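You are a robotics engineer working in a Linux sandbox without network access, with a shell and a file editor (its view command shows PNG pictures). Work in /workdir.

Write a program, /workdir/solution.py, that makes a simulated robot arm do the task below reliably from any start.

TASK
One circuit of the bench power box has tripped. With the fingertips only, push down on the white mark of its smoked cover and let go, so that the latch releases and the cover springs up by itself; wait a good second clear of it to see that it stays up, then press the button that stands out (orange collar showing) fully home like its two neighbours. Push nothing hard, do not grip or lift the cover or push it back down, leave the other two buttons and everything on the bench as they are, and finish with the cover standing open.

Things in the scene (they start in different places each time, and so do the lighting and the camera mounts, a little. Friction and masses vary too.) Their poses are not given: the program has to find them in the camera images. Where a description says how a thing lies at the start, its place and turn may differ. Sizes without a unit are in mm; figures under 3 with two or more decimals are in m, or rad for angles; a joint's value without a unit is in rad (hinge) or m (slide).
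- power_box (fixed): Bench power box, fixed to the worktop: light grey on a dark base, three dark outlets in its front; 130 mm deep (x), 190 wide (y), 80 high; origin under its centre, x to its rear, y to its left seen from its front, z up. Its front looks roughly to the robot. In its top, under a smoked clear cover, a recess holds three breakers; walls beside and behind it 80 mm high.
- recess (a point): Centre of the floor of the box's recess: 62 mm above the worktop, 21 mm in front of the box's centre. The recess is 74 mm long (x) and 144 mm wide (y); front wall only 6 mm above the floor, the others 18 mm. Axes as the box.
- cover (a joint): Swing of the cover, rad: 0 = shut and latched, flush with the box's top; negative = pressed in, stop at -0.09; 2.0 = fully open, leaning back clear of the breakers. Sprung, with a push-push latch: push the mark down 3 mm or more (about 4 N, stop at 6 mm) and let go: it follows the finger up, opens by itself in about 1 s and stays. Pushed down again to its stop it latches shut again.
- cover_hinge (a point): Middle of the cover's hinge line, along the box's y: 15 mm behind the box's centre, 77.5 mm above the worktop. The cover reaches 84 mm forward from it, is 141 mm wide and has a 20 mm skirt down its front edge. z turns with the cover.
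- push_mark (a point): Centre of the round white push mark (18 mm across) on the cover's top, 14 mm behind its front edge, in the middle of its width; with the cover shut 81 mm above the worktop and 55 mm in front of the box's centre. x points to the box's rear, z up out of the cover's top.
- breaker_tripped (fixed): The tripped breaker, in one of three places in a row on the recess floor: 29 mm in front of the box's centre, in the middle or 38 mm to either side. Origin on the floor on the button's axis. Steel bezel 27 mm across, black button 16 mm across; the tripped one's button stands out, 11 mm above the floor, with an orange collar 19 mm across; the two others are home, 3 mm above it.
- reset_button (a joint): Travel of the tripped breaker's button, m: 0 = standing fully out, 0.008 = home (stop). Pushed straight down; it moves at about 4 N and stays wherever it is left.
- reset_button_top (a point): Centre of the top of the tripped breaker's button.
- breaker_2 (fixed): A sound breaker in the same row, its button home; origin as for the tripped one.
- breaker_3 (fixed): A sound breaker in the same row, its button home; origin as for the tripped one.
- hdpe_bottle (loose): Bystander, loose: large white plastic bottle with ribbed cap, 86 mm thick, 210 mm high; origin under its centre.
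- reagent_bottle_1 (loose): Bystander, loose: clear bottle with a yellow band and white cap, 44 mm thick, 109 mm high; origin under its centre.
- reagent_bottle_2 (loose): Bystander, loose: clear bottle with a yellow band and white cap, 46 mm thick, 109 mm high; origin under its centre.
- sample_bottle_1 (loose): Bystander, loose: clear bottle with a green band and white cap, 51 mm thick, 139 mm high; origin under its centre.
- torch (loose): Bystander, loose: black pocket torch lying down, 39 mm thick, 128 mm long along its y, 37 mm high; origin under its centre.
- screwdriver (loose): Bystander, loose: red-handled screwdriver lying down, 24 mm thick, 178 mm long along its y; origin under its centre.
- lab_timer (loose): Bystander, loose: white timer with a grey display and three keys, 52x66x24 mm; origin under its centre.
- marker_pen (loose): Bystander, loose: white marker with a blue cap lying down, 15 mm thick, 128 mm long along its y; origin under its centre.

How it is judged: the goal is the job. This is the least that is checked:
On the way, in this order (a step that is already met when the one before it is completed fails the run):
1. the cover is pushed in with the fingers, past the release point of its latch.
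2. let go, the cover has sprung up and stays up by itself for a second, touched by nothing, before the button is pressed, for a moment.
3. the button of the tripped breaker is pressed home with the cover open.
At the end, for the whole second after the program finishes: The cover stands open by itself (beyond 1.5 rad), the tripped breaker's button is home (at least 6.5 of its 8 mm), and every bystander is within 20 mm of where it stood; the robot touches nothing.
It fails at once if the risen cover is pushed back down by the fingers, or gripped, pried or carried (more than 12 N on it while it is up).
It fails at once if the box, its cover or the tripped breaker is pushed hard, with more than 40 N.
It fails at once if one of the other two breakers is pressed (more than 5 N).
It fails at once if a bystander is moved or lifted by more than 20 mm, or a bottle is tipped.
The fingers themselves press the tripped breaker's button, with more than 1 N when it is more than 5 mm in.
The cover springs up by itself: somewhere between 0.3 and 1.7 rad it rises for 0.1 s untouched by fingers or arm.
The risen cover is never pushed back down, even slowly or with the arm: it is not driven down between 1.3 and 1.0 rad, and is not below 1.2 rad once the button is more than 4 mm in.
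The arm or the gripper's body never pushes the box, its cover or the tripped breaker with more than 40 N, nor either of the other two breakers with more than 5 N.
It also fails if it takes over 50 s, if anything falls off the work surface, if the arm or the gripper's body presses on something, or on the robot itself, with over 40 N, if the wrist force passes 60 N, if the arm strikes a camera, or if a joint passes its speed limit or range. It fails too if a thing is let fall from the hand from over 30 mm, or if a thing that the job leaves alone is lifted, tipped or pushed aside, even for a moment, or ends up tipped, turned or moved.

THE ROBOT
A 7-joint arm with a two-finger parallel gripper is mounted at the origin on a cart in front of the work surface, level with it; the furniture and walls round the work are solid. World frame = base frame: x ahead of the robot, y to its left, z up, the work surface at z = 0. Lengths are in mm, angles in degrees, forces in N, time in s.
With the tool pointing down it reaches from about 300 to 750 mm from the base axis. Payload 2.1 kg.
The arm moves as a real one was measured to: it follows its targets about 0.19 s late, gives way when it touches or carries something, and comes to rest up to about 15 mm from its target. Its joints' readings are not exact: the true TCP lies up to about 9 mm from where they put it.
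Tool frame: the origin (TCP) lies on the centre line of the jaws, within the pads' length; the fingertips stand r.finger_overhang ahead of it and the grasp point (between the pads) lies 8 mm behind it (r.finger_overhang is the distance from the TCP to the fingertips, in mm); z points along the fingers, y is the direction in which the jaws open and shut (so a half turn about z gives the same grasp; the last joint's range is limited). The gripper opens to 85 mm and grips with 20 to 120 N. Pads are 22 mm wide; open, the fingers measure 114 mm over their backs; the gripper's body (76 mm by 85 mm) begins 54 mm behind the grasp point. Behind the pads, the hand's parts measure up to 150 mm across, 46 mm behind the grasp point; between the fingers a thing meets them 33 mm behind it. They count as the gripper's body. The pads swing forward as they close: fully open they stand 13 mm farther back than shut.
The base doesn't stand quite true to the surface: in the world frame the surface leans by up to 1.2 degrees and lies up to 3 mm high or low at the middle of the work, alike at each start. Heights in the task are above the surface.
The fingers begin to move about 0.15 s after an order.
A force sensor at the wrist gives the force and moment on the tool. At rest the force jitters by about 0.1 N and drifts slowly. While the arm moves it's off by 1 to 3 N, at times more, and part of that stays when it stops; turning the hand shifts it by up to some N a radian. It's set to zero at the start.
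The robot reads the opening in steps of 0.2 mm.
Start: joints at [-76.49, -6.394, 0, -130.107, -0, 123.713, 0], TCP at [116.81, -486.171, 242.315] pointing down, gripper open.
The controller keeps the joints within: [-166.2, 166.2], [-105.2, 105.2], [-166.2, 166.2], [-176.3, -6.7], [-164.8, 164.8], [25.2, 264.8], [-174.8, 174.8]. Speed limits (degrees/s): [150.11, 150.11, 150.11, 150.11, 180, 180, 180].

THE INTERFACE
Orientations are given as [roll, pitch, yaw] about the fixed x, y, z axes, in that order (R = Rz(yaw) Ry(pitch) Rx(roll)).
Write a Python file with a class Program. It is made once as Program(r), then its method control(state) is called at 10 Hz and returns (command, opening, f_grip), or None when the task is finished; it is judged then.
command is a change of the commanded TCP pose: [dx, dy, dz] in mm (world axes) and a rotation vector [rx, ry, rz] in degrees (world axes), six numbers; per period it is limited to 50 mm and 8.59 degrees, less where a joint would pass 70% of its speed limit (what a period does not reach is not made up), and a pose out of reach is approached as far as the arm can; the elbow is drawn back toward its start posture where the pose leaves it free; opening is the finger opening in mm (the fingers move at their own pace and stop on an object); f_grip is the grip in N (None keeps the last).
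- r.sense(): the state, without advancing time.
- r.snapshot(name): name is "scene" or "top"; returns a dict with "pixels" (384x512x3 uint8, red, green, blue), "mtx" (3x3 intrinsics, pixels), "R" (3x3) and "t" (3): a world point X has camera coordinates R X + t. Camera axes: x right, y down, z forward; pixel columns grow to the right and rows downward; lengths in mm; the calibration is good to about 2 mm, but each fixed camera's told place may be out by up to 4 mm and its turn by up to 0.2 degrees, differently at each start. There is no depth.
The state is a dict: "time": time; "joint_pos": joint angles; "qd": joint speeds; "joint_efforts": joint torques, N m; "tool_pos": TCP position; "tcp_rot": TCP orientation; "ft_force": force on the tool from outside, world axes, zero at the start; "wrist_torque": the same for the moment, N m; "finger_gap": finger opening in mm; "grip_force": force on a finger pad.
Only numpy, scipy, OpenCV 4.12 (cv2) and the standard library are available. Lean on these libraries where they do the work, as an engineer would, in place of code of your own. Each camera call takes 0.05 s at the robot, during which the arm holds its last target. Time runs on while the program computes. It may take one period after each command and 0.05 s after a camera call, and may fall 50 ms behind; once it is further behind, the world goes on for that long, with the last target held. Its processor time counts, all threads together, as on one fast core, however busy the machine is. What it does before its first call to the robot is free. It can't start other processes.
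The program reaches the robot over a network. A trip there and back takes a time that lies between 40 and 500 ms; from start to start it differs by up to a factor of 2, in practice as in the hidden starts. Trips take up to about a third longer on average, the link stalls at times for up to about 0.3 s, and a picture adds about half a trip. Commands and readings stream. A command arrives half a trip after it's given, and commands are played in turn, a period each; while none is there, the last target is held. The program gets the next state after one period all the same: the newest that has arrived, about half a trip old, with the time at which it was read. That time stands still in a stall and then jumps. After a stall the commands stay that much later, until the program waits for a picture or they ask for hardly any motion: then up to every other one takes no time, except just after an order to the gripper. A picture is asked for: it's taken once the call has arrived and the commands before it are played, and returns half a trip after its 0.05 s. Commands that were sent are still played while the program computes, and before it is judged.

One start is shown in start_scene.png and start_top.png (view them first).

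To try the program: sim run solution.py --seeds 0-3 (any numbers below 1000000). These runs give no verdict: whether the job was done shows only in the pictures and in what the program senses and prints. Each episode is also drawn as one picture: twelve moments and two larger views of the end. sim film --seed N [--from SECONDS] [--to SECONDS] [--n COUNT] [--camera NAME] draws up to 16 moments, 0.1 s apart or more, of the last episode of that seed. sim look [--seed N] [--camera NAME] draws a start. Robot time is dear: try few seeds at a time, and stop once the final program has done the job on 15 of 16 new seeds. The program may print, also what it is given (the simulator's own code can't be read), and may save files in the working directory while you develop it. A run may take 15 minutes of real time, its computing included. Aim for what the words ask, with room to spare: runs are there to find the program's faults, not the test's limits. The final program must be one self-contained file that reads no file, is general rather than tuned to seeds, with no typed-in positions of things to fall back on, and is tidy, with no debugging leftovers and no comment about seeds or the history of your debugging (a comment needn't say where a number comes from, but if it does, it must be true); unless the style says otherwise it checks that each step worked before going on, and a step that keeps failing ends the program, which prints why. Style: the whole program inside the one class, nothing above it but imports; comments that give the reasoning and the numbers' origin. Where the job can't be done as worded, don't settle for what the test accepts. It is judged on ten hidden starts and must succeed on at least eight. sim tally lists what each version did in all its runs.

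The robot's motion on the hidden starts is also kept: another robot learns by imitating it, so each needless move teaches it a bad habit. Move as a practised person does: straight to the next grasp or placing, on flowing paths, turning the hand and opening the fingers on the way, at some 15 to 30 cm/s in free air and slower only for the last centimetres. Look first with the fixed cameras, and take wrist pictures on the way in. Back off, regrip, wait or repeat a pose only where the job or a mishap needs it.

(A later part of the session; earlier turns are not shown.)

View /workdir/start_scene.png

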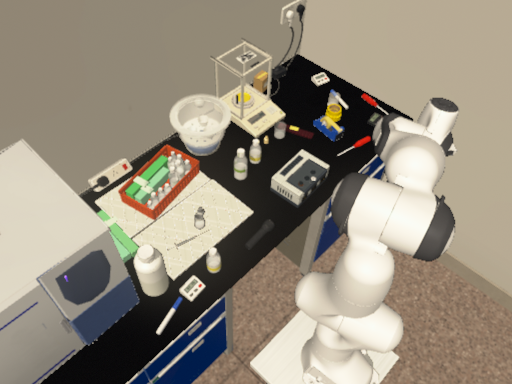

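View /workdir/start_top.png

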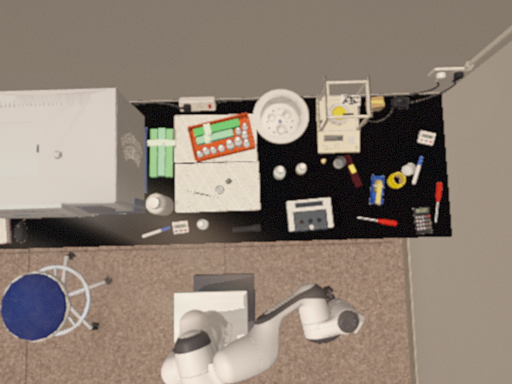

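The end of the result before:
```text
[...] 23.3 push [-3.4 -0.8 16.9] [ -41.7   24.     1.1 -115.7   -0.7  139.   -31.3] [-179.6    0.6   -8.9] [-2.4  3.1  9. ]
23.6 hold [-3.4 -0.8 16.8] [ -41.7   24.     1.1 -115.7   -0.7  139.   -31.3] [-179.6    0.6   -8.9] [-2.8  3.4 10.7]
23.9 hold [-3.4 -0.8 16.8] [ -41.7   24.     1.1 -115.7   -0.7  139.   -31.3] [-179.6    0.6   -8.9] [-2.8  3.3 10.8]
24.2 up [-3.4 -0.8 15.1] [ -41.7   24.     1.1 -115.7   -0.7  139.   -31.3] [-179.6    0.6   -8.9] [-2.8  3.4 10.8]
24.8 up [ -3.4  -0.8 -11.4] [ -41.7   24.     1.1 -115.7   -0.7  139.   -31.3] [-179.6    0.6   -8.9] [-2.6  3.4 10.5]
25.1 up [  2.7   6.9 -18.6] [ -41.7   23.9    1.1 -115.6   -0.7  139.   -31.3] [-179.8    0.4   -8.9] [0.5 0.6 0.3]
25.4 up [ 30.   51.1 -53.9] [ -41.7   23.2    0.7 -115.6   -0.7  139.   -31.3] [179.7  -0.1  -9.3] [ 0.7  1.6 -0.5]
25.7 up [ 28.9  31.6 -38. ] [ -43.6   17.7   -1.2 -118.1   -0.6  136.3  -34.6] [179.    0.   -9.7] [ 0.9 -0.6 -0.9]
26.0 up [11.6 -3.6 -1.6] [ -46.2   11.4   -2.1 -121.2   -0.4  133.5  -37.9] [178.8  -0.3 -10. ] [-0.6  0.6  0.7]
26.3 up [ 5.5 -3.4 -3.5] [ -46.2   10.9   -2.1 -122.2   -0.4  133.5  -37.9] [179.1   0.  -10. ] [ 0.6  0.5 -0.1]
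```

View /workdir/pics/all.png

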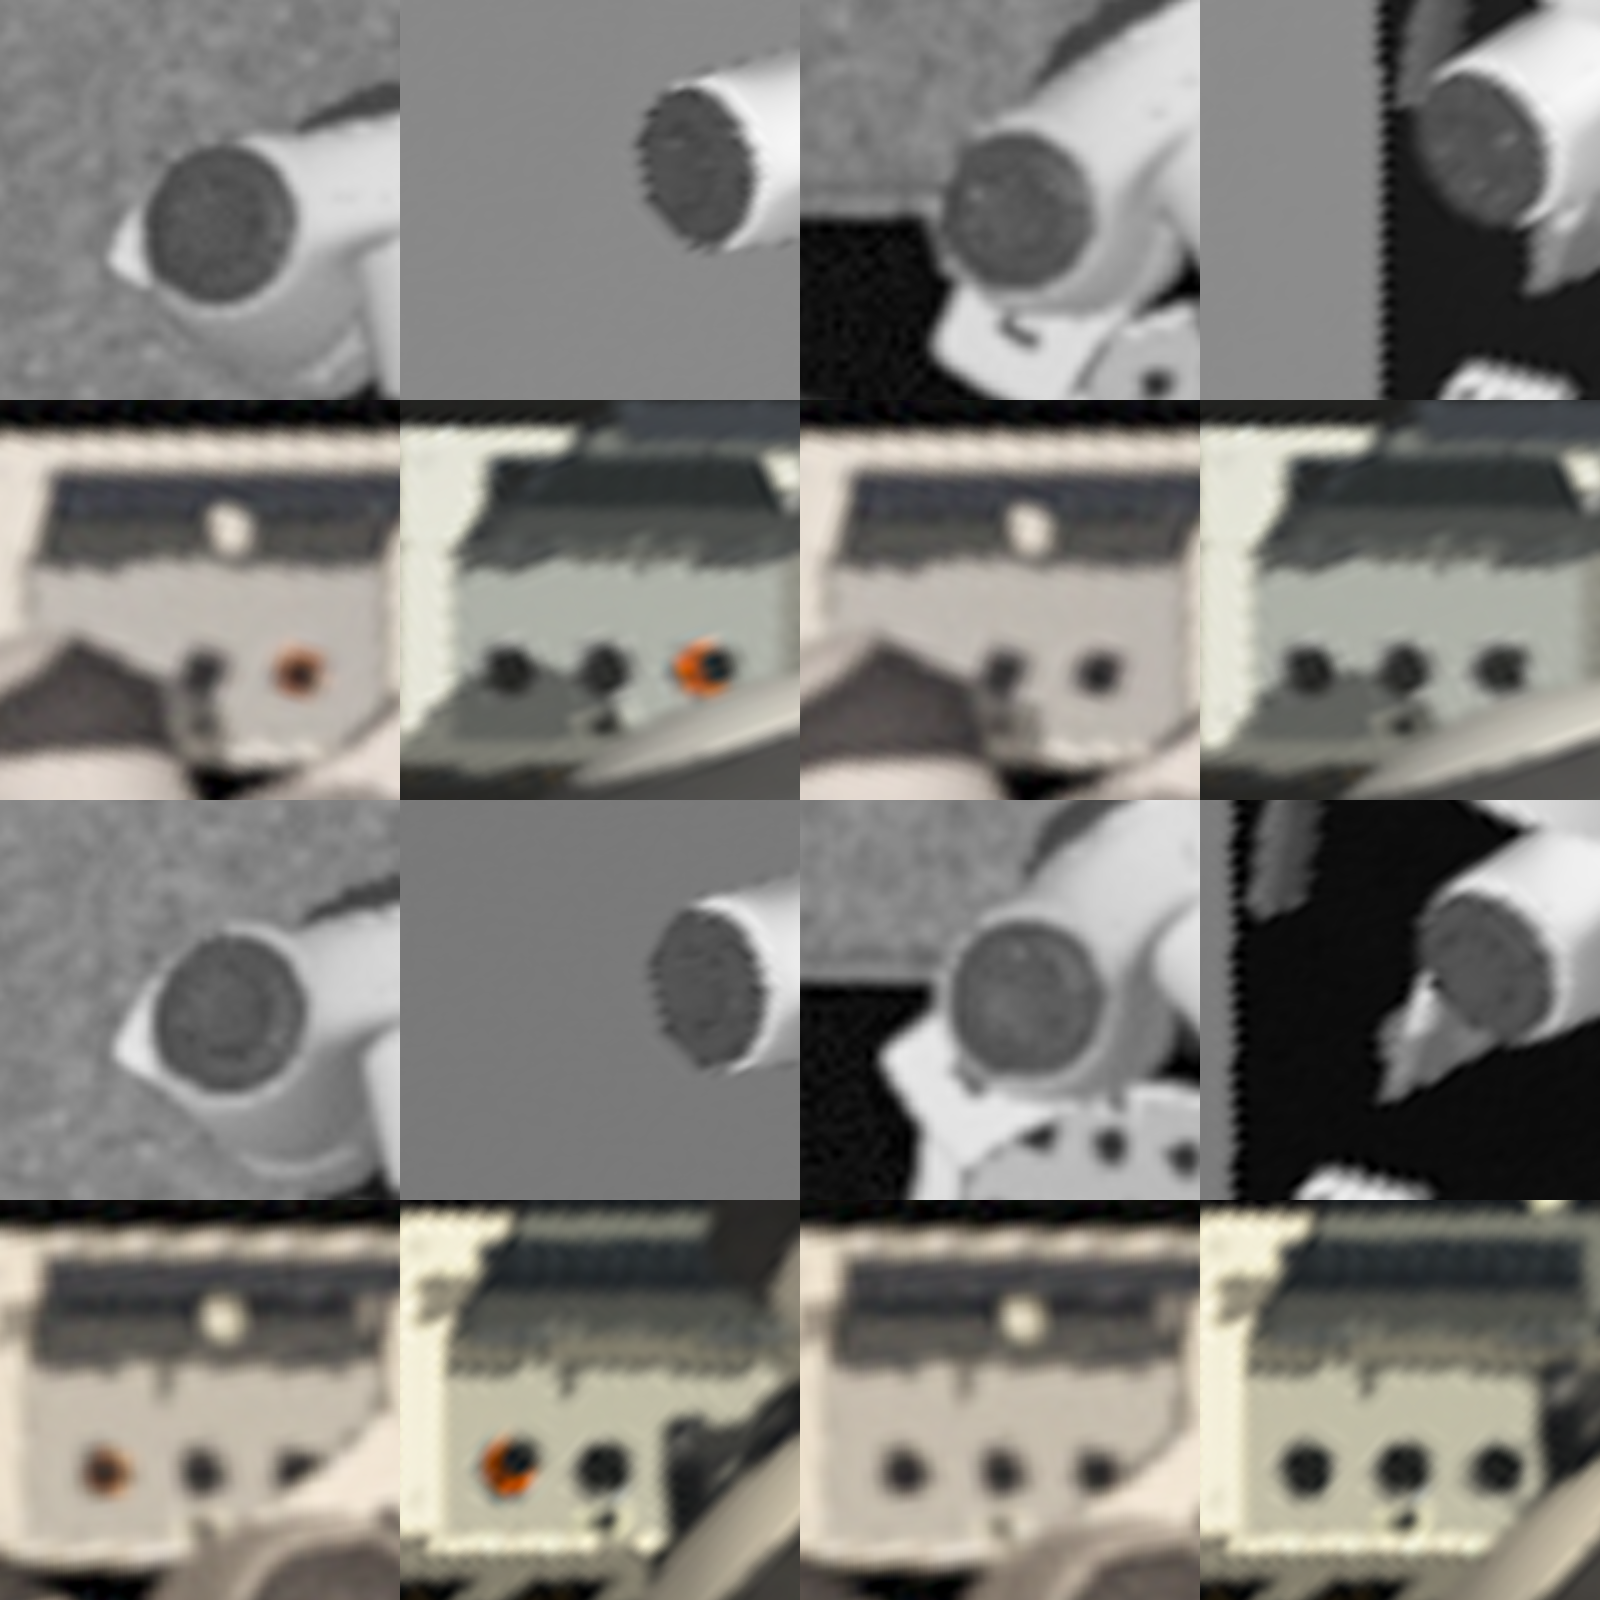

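```bash
cd /workdir; cat > solution.py <<'E'
import cv2
import numpy as np
from scipy.interpolate import BPoly
from scipy.ndimage import map_coordinates
from scipy.optimize import least_squares
from scipy.spatial.transform import Rotation
from scipy.special import ndtr


class Program:
    """Pop the power box's cover open and press the tripped breaker home.

    The box is found in both fixed cameras, and both pushes are made with the
    shut fingertips, straight down. The cameras give the place; the heights come
    from touch, with the cover's stop as the datum for the button.
    Lengths are in mm, and positions are those of the fingertips. The box frame
    has x to the box's rear, y to its left and z up from the worktop.
    """

    # The box, from the task's description.
    TOP_Z = 80.0
    MARK = np.array([-55.0, 0.0, 81.0])
    HINGE = np.array([15.0, 0.0, 77.5])
    OPEN_ANGLE = 2.0
    COVER_RELEASE = 3.0
    BUTTON_X = -29.0
    BUTTON_YS = (-38.0, 0.0, 38.0)
    COLLAR_Z = 68.0             # halfway up a button that stands out (65 home, 73 out)
    BUTTON_TRAVEL = 8.0
    HOME_SLACK = 1.5            # 6.5 of the 8 mm count as home
    HOME_BELOW_STOP = 9.7       # cover's stop at 81 - 70 * 0.09 = 74.7, button home at 65

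    # The cover sweeps 86 mm round its hinge, so out to x = -71 and up to z = 164.
    # Waiting here, the fingers and the gripper's body both miss that by 25 mm or
    # more, and the top camera sees past the wrist to the raised cover.
    STANDBY = np.array([-110.0, 0.0, 115.0])

    # Aim on the button (x, y), by attempt. The fingertips are 22 mm long in x, so
    # aiming 3 mm to the rear costs nothing and spares the latch, which stands just
    # in front of the middle button. Later attempts shift by about a button's radius.
    BUTTON_AIMS = ((3.0, 0.0), (9.0, 0.0), (3.0, 7.0), (3.0, -7.0))
    COVER_TRIES = 3

    # The arm, as measured on it: joint friction leaves it about 6 mm short when it
    # reaches out or draws in and about 4 mm short going down, and in contact it
    # pushes with about 0.6 N for each mm that its target lies beyond it.
    PERIOD = 0.1
    REACH_LAG = 6.0
    DOWN_LAG = 4.0
    MAX_LEAD = 18.0             # so a push levels off near 10 N, however late the readings
    CRUISE = 165.0              # mean mm/s of a long move; its peak is about 300
    CREEP = 25.0                # mm/s over the last centimetres
    TOUCH_FORCE = 1.5           # above the sensor's error at creeping speed (about 0.5 N)
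    STOP_FORCE = 7.0            # well over the 4 N that moves the latch or the button
    BUMP_FORCE = 15.0           # well over the sensor's error in a fast move
    GRIP = 20.0                 # the least; the fingers only shut on each other

    def __init__(self, r):
        self.r = r
        self.state = r.sense()
        self.target = self.tip()    # the commanded position: the sum of all commands
        self.opening = self.state["finger_gap"]
        self.box = None             # (x, y, yaw) of the box in the world
        self.seen = {}              # the same, as each camera has it
        self.steps = self.run()

    def control(self, state):
        self.state = state
        command = next(self.steps, None)
        return None if command is None else (command, self.opening, self.GRIP)

    # ------------------------------------------------------------------ the job

    def run(self):
        try:
            pictures = self.look()
            self.find_box(pictures)
            orange = self.orange(pictures)
            self.opening = 0.0
            cover_stop = yield from self.release_cover()
            orange += yield from self.watch_cover()
            yield from self.reset_breaker(self.tripped_place(orange), cover_stop)
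            print("Done: the cover stands open and the button is home.")
        except RuntimeError as reason:
            print(f"Stopped: {reason}.")

    def release_cover(self):
        """Push the mark and let go until the cover rises; return its stop's height."""
        # Until it is touched, the mark's height is as uncertain as the lean of the
        # worktop and the arm's readings make it.
        mark, slack = self.to_world(self.box, self.MARK), 15.0
        for _ in range(self.COVER_TRIES):
            touch, stop = yield from self.push(mark, 16.0, slack, self.COVER_RELEASE)
            yield from self.withdraw()
            if touch is None:
                raise RuntimeError("felt no cover under the mark")
            print(f"Pushed the cover in by {touch - stop:.1f} mm.")
            # It takes about 1 s to open, part of which the withdrawal has used.
            deadline = self.now() + 3.0
            while self.now() < deadline:
                yield from self.hold(0.2)
                if self.cover_is_open(self.r.snapshot("top")):
                    return stop
            mark[2], slack = touch, 4.0
        raise RuntimeError("the cover does not spring up")

    def watch_cover(self):
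        """See the cover stay up for a second; return what the bare collars show."""
        until = self.now() + 1.0
        scene = self.r.snapshot("scene")
        yield from self.hold(until - self.now())
        top = self.r.snapshot("top")
        if not self.cover_is_open(top):
            raise RuntimeError("the cover did not stay up")
        return self.orange({"top": top, "scene": scene})

    def reset_breaker(self, place, cover_stop):
        """Press the button until both touch and the cameras say that it is home."""
        home = cover_stop - self.HOME_BELOW_STOP
        top = home + self.BUTTON_TRAVEL
        for dx, dy in self.BUTTON_AIMS:
            aim = self.to_world(self.box, [self.BUTTON_X + dx, self.BUTTON_YS[place] + dy, top])
            # Feeling only 4 mm below the button's top, a miss ends in the air, above
            # the bezels and the two sound buttons.
            touch, stop = yield from self.push(aim, 13.0, 4.0, top - home - self.HOME_SLACK)
            yield from self.withdraw()
            if touch is None:
                print("Missed the button.")
                continue
            print(f"Pressed button {place + 1} from the right in by {touch - stop:.1f} mm.")
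            felt_home = (touch - stop >= self.BUTTON_TRAVEL - self.HOME_SLACK
                         or stop <= home + self.HOME_SLACK)
            yield from self.hold(0.2)   # the arm's lag: let it get out of the view
            pictures = self.look()
            if not self.cover_is_open(pictures["top"]):
                raise RuntimeError("the cover is no longer open")
            if felt_home and self.orange(pictures)[place] < 0.08:
                return
            top = min(top, max(stop, home + self.HOME_SLACK))   # it stays where it was left
        raise RuntimeError("the button does not go home")

    # ------------------------------------------------------------------- motion

    def now(self):
        return self.r.sense()["time"]

    def tip(self):
        hand = Rotation.from_euler("xyz", self.state["tcp_rot"], degrees=True)
        return self.state["tool_pos"] + hand.apply([0.0, 0.0, self.r.finger_overhang])

    def step_to(self, point, turn=(0.0, 0.0, 0.0)):
        command = np.r_[point - self.target, turn]
        self.target = np.array(point)
        return command

    def hold(self, seconds):
        for _ in range(int(np.ceil(seconds / self.PERIOD - 1e-6))):
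            yield np.zeros(6)

    def glide(self, controls, seconds, turn=np.zeros(3)):
        """Follow a Bezier curve while making a turn (rotation vector, degrees).

        A repeated control point brings the curve to rest at that end.
        """
        phase = np.linspace(0.0, 1.0, round(seconds / self.PERIOD) + 1)
        path = BPoly(np.array(controls)[:, None, :], [0.0, 1.0])(phase)
        turned = BPoly(np.repeat([0.0, 1.0], 3)[:, None], [0.0, 1.0])(phase)
        for point, share in zip(path[1:], np.diff(turned)):
            yield self.step_to(point, turn * share)

    @staticmethod
    def outward(point):
        return np.r_[point[:2] / np.linalg.norm(point[:2]), 0.0]

    def approach(self, point):
        """Reach a point and arrive creeping downward, the hand square to the box."""
        # With the jaws along the box's y, the hand's narrow side faces the raised cover.
        square = Rotation.from_euler("xyz", [np.pi, 0.0, self.box[2]])
        turn = (square * self.attitude.inv()).as_rotvec(degrees=True)
        self.attitude = square
        start, end = self.target, point + self.REACH_LAG * self.outward(point)
        seconds = max(1.1, np.linalg.norm(end - start) / self.CRUISE)
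        rise = np.array([0.0, 0.0, self.CREEP * seconds / 5])   # end speed of a quintic
        rest = self.state["ft_force"]
        for command in self.glide([start] * 3 + [end + 2 * rise, end + rise, end], seconds, turn):
            yield command
            if np.linalg.norm(self.state["ft_force"] - rest) > self.BUMP_FORCE:
                yield from self.glide([self.target] * 3 + [start] * 3, seconds)
                raise RuntimeError("bumped into something on the way to the box")

    def push(self, point, height, slack, travel):
        """Come down on a point from `height` above it and push it to its stop.

        The surface is expected no more than `slack` below the point, and to give
        way by at least `travel`. Returns the heights at which it was touched
        (None if it was not) and at which the fingers stopped.
        """
        yield from self.approach(point + [0.0, 0.0, height])
        lowest = point[2] - slack
        free_forces, heights = [], []
        touch, last_time, stalled = None, None, 0
        deadline = self.state["time"] + 6.0
        while self.state["time"] < deadline:
            tip, force = self.tip(), self.state["ft_force"][2]
            error = (point - tip)[:2]
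            creeping = tip[2] < point[2] + height + self.DOWN_LAG
            goal = self.target.copy()

            if self.state["time"] != last_time:     # a stalled link repeats its last reading
                last_time = self.state["time"]
                heights.append(tip[2])
                # A fast move shifts the sensor's zero, so it is taken afresh on the way down.
                if not free_forces or (touch is None and tip[2] > point[2] + height / 2):
                    free_forces.append(force)
                load = force - np.median(free_forces)
                if load < self.TOUCH_FORCE or not creeping:
                    touch = None
                elif touch is None:
                    touch = tip[2]

                if touch is None:
                    if tip[2] < lowest:
                        break
                    if creeping:    # low gain, since an order shows some four readings later
                        goal[:2] += 0.15 * error
                else:
                    still = len(heights) > 1 and heights[-2] - tip[2] < 0.3
                    at_limit = tip[2] - goal[2] > self.MAX_LEAD - 0.5
                    stalled = stalled + 1 if still and at_limit else 0
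                    at_stop = still and load > self.STOP_FORCE and touch - tip[2] >= travel
                    if at_stop or stalled >= 6:
                        break

            # Go on down, unless the fingers are still more than 5 mm off to the side.
            if touch is not None or not creeping or np.linalg.norm(error) < 5.0:
                floor = tip[2] - self.MAX_LEAD
                if touch is None:
                    floor = max(floor, lowest - self.DOWN_LAG - 2.0)
                goal[2] = min(goal[2], max(goal[2] - self.CREEP * self.PERIOD, floor))
            yield self.step_to(goal)
        return touch, self.tip()[2]

    def withdraw(self):
        """Lift off, then curve back toward the robot, out of the cover's way."""
        end = self.to_world(self.box, self.STANDBY)
        end -= self.REACH_LAG * self.outward(end)
        above = np.r_[self.target[:2], end[2]]
        yield from self.glide([self.target] * 2 + [above] * 2 + [end] * 3, 1.2)

    # ------------------------------------------------------------------- vision

    def look(self):
        return {name: self.r.snapshot(name) for name in ("top", "scene")}

    @staticmethod
    def to_world(pose, points):
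        return Rotation.from_euler("z", pose[2]).apply(points) + [pose[0], pose[1], 0.0]

    def sample(self, picture, pose, xs, ys, z):
        """The colours seen on a level grid at height z in the frame `pose`."""
        grid = np.stack(np.meshgrid(xs, ys, [z], indexing="ij"), -1).reshape(-1, 3)
        rays = (self.to_world(pose, grid) @ picture["R"].T + picture["t"]) @ picture["mtx"].T
        rows_cols = (rays[:, 1::-1] / rays[:, 2:]).T
        colours = [map_coordinates(picture["pixels"][..., k], rows_cols, np.float32, order=1)
                   for k in range(3)]
        return np.stack(colours, -1).reshape(len(xs), len(ys), 3)

    @staticmethod
    def box_pattern(x, y):
        """Brightness of the shut box's top (1) on the dark bench (0).

        The sizes are the task's. The vent behind the cover, the grey levels and
        the blur of 2.6 mm (a pixel is about 4 mm) were read off pictures.
        """
        blur = 2.6

        def patch(front, rear, half_width):
            return ((ndtr((x - front) / blur) - ndtr((x - rear) / blur))
                    * (ndtr((y + half_width) / blur) - ndtr((y - half_width) / blur)))

        case = patch(-65, 65, 95) - patch(-65, 16, 72)
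        cover, vent = patch(-69, 16, 72), patch(33, 53, 58)
        mark = ndtr((9 - np.hypot(x + 55, y)) / blur)
        return case + 0.35 * cover + 0.65 * mark - 0.7 * vent

    def search_box(self, picture):
        """A rough pose, by matching the pattern all over the arm's reach."""
        xs, ys = np.arange(150.0, 900.0, 4.0), np.arange(-850.0, 850.0, 4.0)
        view = self.sample(picture, (0.0, 0.0, 0.0), xs, ys, self.TOP_Z).mean(2)
        half = 29   # cells; holds the box's half diagonal of 115 mm
        x, y = 4.0 * np.mgrid[-half:half + 1, -half:half + 1]
        matches = []
        for yaw in np.radians(np.arange(-78, 79, 6)):   # its front looks roughly to the robot
            c, s = np.cos(yaw), np.sin(yaw)
            pattern = self.box_pattern(c * x + s * y, c * y - s * x).astype(np.float32)
            scores = cv2.matchTemplate(view, pattern, cv2.TM_CCOEFF_NORMED)
            _, score, _, (col, row) = cv2.minMaxLoc(scores)
            matches.append((score, xs[row + half], ys[col + half], yaw))
        return np.array(max(matches)[1:])

    def fit_box(self, picture, pose, oblique):
        """Refine a pose in one picture; also return the pattern's correlation there."""
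        # The oblique camera also sees the light front and left walls: leave those edges out.
        xs = np.arange(-61.0 if oblique else -75.0, 76.0, 2.0)
        ys = np.arange(-105.0, 90.0 if oblique else 106.0, 2.0)
        pattern = self.box_pattern(*np.meshgrid(xs, ys, indexing="ij")).ravel()

        def grey(p):
            return self.sample(picture, p, xs, ys, self.TOP_Z).mean(2).ravel()

        def misfit(p):
            view = grey(p)
            gain, black = np.polyfit(pattern, view, 1)
            return (view - black) / max(gain, 1.0) - pattern

        steps = np.array([1.0, 1.0, 0.01])

        def slope(p):
            return np.stack([misfit(p + d) - misfit(p - d) for d in np.diag(steps)], 1) / (2 * steps)

        pose = least_squares(misfit, pose, slope, x_scale=steps, loss="soft_l1",
                             f_scale=0.1, ftol=1e-3, max_nfev=15).x
        return pose, np.corrcoef(grey(pose), pattern)[0, 1]

    def find_box(self, pictures):
        rough = self.search_box(pictures["top"])
        for name, picture in pictures.items():
            pose, match = self.fit_box(picture, rough, oblique=name == "scene")
            if match > 0.8:     # a clear view gives 0.95 or more
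                self.seen[name] = pose
        if "top" not in self.seen:
            raise RuntimeError("cannot find the power box with its cover shut")
        # Each camera's mount is off by some mm, independently, so their mean is better.
        self.box = np.mean(list(self.seen.values()), axis=0)

    def orange(self, pictures):
        """How much redder each breaker is than the middle one of the three in rank.

        Summed over the pictures. In one picture a collar scores about 0.1 through
        the cover and 0.2 or more when bare; a button at home about 0.01.
        """
        around = np.arange(-12.0, 13.0, 2.0)
        total = np.zeros(len(self.BUTTON_YS))
        for name, pose in self.seen.items():
            scores = []
            for y in self.BUTTON_YS:
                view = self.sample(pictures[name], pose, self.BUTTON_X + around, y + around,
                                   self.COLLAR_Z)
                red, green = view[..., 0], view[..., 1]
                redness = (red - green) / (red + green + 20.0)  # 20 damps the noise in black
                scores.append(np.percentile(redness, 92))       # the collar is a thin ring
            total += scores - np.median(scores)
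        return total

    @staticmethod
    def tripped_place(orange):
        if orange.max() < 0.05:
            raise RuntimeError("no breaker shows an orange collar")
        return int(orange.argmax())

    def cover_is_open(self, top_picture):
        """Whether the white mark shows where the fully open cover holds it."""
        swing = Rotation.from_euler("y", self.OPEN_ANGLE)
        x, _, z = self.HINGE + swing.apply(self.MARK - self.HINGE)
        near = np.arange(-3.0, 4.0, 1.5)
        left, mark, right = (self.sample(top_picture, self.seen["top"], x + near, y + near, z).mean()
                             for y in (22.0, 0.0, -22.0))
        # Shut, all three spots show the same strip of the box's top.
        return mark > 1.5 * max(left, right)
E
python3 - <<'E'
import re
s=open('/workdir/solution.py').read()
s=s.replace('''        self.opening = self.state["finger_gap"]
''','''        self.attitude = Rotation.from_euler("xyz", self.state["tcp_rot"], degrees=True)
        self.opening = self.state["finger_gap"]
''')
open('/workdir/solution.py','w').write(s)
E
cat > off.py <<'E'
import pickle,glob,numpy as np,time,sys
from solution import Program
np.set_printoptions(precision=3,suppress=True,linewidth=200)
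for f in sorted(glob.glob(sys.argv[1])):
    d=pickle.load(open(f,'rb'));P=Program.__new__(Program);P.seen={}
    pics=[(t,n,c) for t,n,c,s in d['pics']] if 'pics' in d else [('start',n,d[n][0]) for n in('top','scene')]
    st={n:c for t,n,c in pics[:2]};t=time.process_time();P.find_box(st);t=time.process_time()-t
    print(f,'%.2f'%t,P.seen,[P.fit_box(st[n],P.seen[n],n=='scene')[1].round(3) for n in st])
    seen=P.seen
    for tag,n,c in pics:
        if tag in('hover','push','hover2','push2'):continue
        P.seen={n:seen[n]};o=P.orange({n:c});r=''
        if n=='top':
            near=np.arange(-3.0,4.0,1.5);r=np.array([P.sample(c,seen[n],47.3+near,y+near,139.7).mean() for y in(22,0,-22)]).round(),P.cover_is_open(c)
        print('  ',tag,n,o,r)
E
python3 off.py 'data/[eg]*.pkl'
```

```text
data/e1799218890438285777.pkl 0.29 {'top': array([ 471.59 , -448.625,    0.291]), 'scene': array([ 461.921, -449.097,    0.293])} [np.float64(0.977), np.float64(0.972)]
   start top [ 0.045  0.    -0.   ] (array([119., 120., 119.], dtype=float32), np.False_)
   start scene [ 0.101  0.    -0.003] 
   wait top [ 0.108 -0.012  0.   ] (array([ 99., 100.,  96.], dtype=float32), np.False_)
   wait scene [ 0.283 -0.     0.   ] 
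   end top [ 0.    -0.001  0.014] (array([ 99., 100.,  97.], dtype=float32), np.False_)
   end scene [ 0.002 -0.     0.   ] 
data/e1799218890459582682.pkl 0.29 {'top': array([ 476.514, -431.8  ,   -0.167]), 'scene': array([ 481.536, -434.183,   -0.162])} [np.float64(0.983), np.float64(0.979)]
   start top [ 0.   -0.    0.04] (array([174., 164., 154.], dtype=float32), np.False_)
   start scene [-0.019  0.     0.111] 
   wait top [ 0.    -0.001  0.098] (array([94., 88., 95.], dtype=float32), np.False_)
   wait scene [-0.001  0.     0.306] 
   end top [ 0.    -0.002  0.   ] (array([95., 88., 95.], dtype=float32), np.False_)
   end scene [-0.001  0.     0.002] 
data/g1799218796857755713.pkl 0.30 {'top': array([ 486.916, -418.465,   -0.362]), 'scene': array([ 481.425, -411.432,   -0.357])} [np.float64(0.98), np.float64(0.975)]
   start top [-0.008  0.047  0.   ] (array([176., 179., 183.], dtype=float32), np.False_)
   start scene [ 0.     0.096 -0.   ] 
data/g1799218796930327425.pkl 0.30 {'top': array([ 476.514, -431.8  ,   -0.167]), 'scene': array([ 481.537, -434.183,   -0.162])} [np.float64(0.983), np.float64(0.979)]
   start top [ 0.   -0.    0.04] (array([174., 164., 154.], dtype=float32), np.False_)
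   start scene [-0.018  0.     0.113] 
data/g1799218796976376828.pkl 0.29 {'top': array([ 471.59 , -448.625,    0.291]), 'scene': array([ 461.921, -449.098,    0.293])} [np.float64(0.977), np.float64(0.972)]
   start top [ 0.045  0.    -0.   ] (array([119., 120., 119.], dtype=float32), np.False_)
   start scene [ 0.104  0.    -0.002] 
data/g1799218797070221635.pkl 0.27 {'top': array([ 523.07 , -404.23 ,   -0.083]), 'scene': array([ 528.816, -403.486,   -0.077])} [np.float64(0.976), np.float64(0.985)]
   start top [ 0.028 -0.001  0.   ] (array([194., 177., 186.], dtype=float32), np.False_)
   start scene [ 0.082  0.    -0.028]
```

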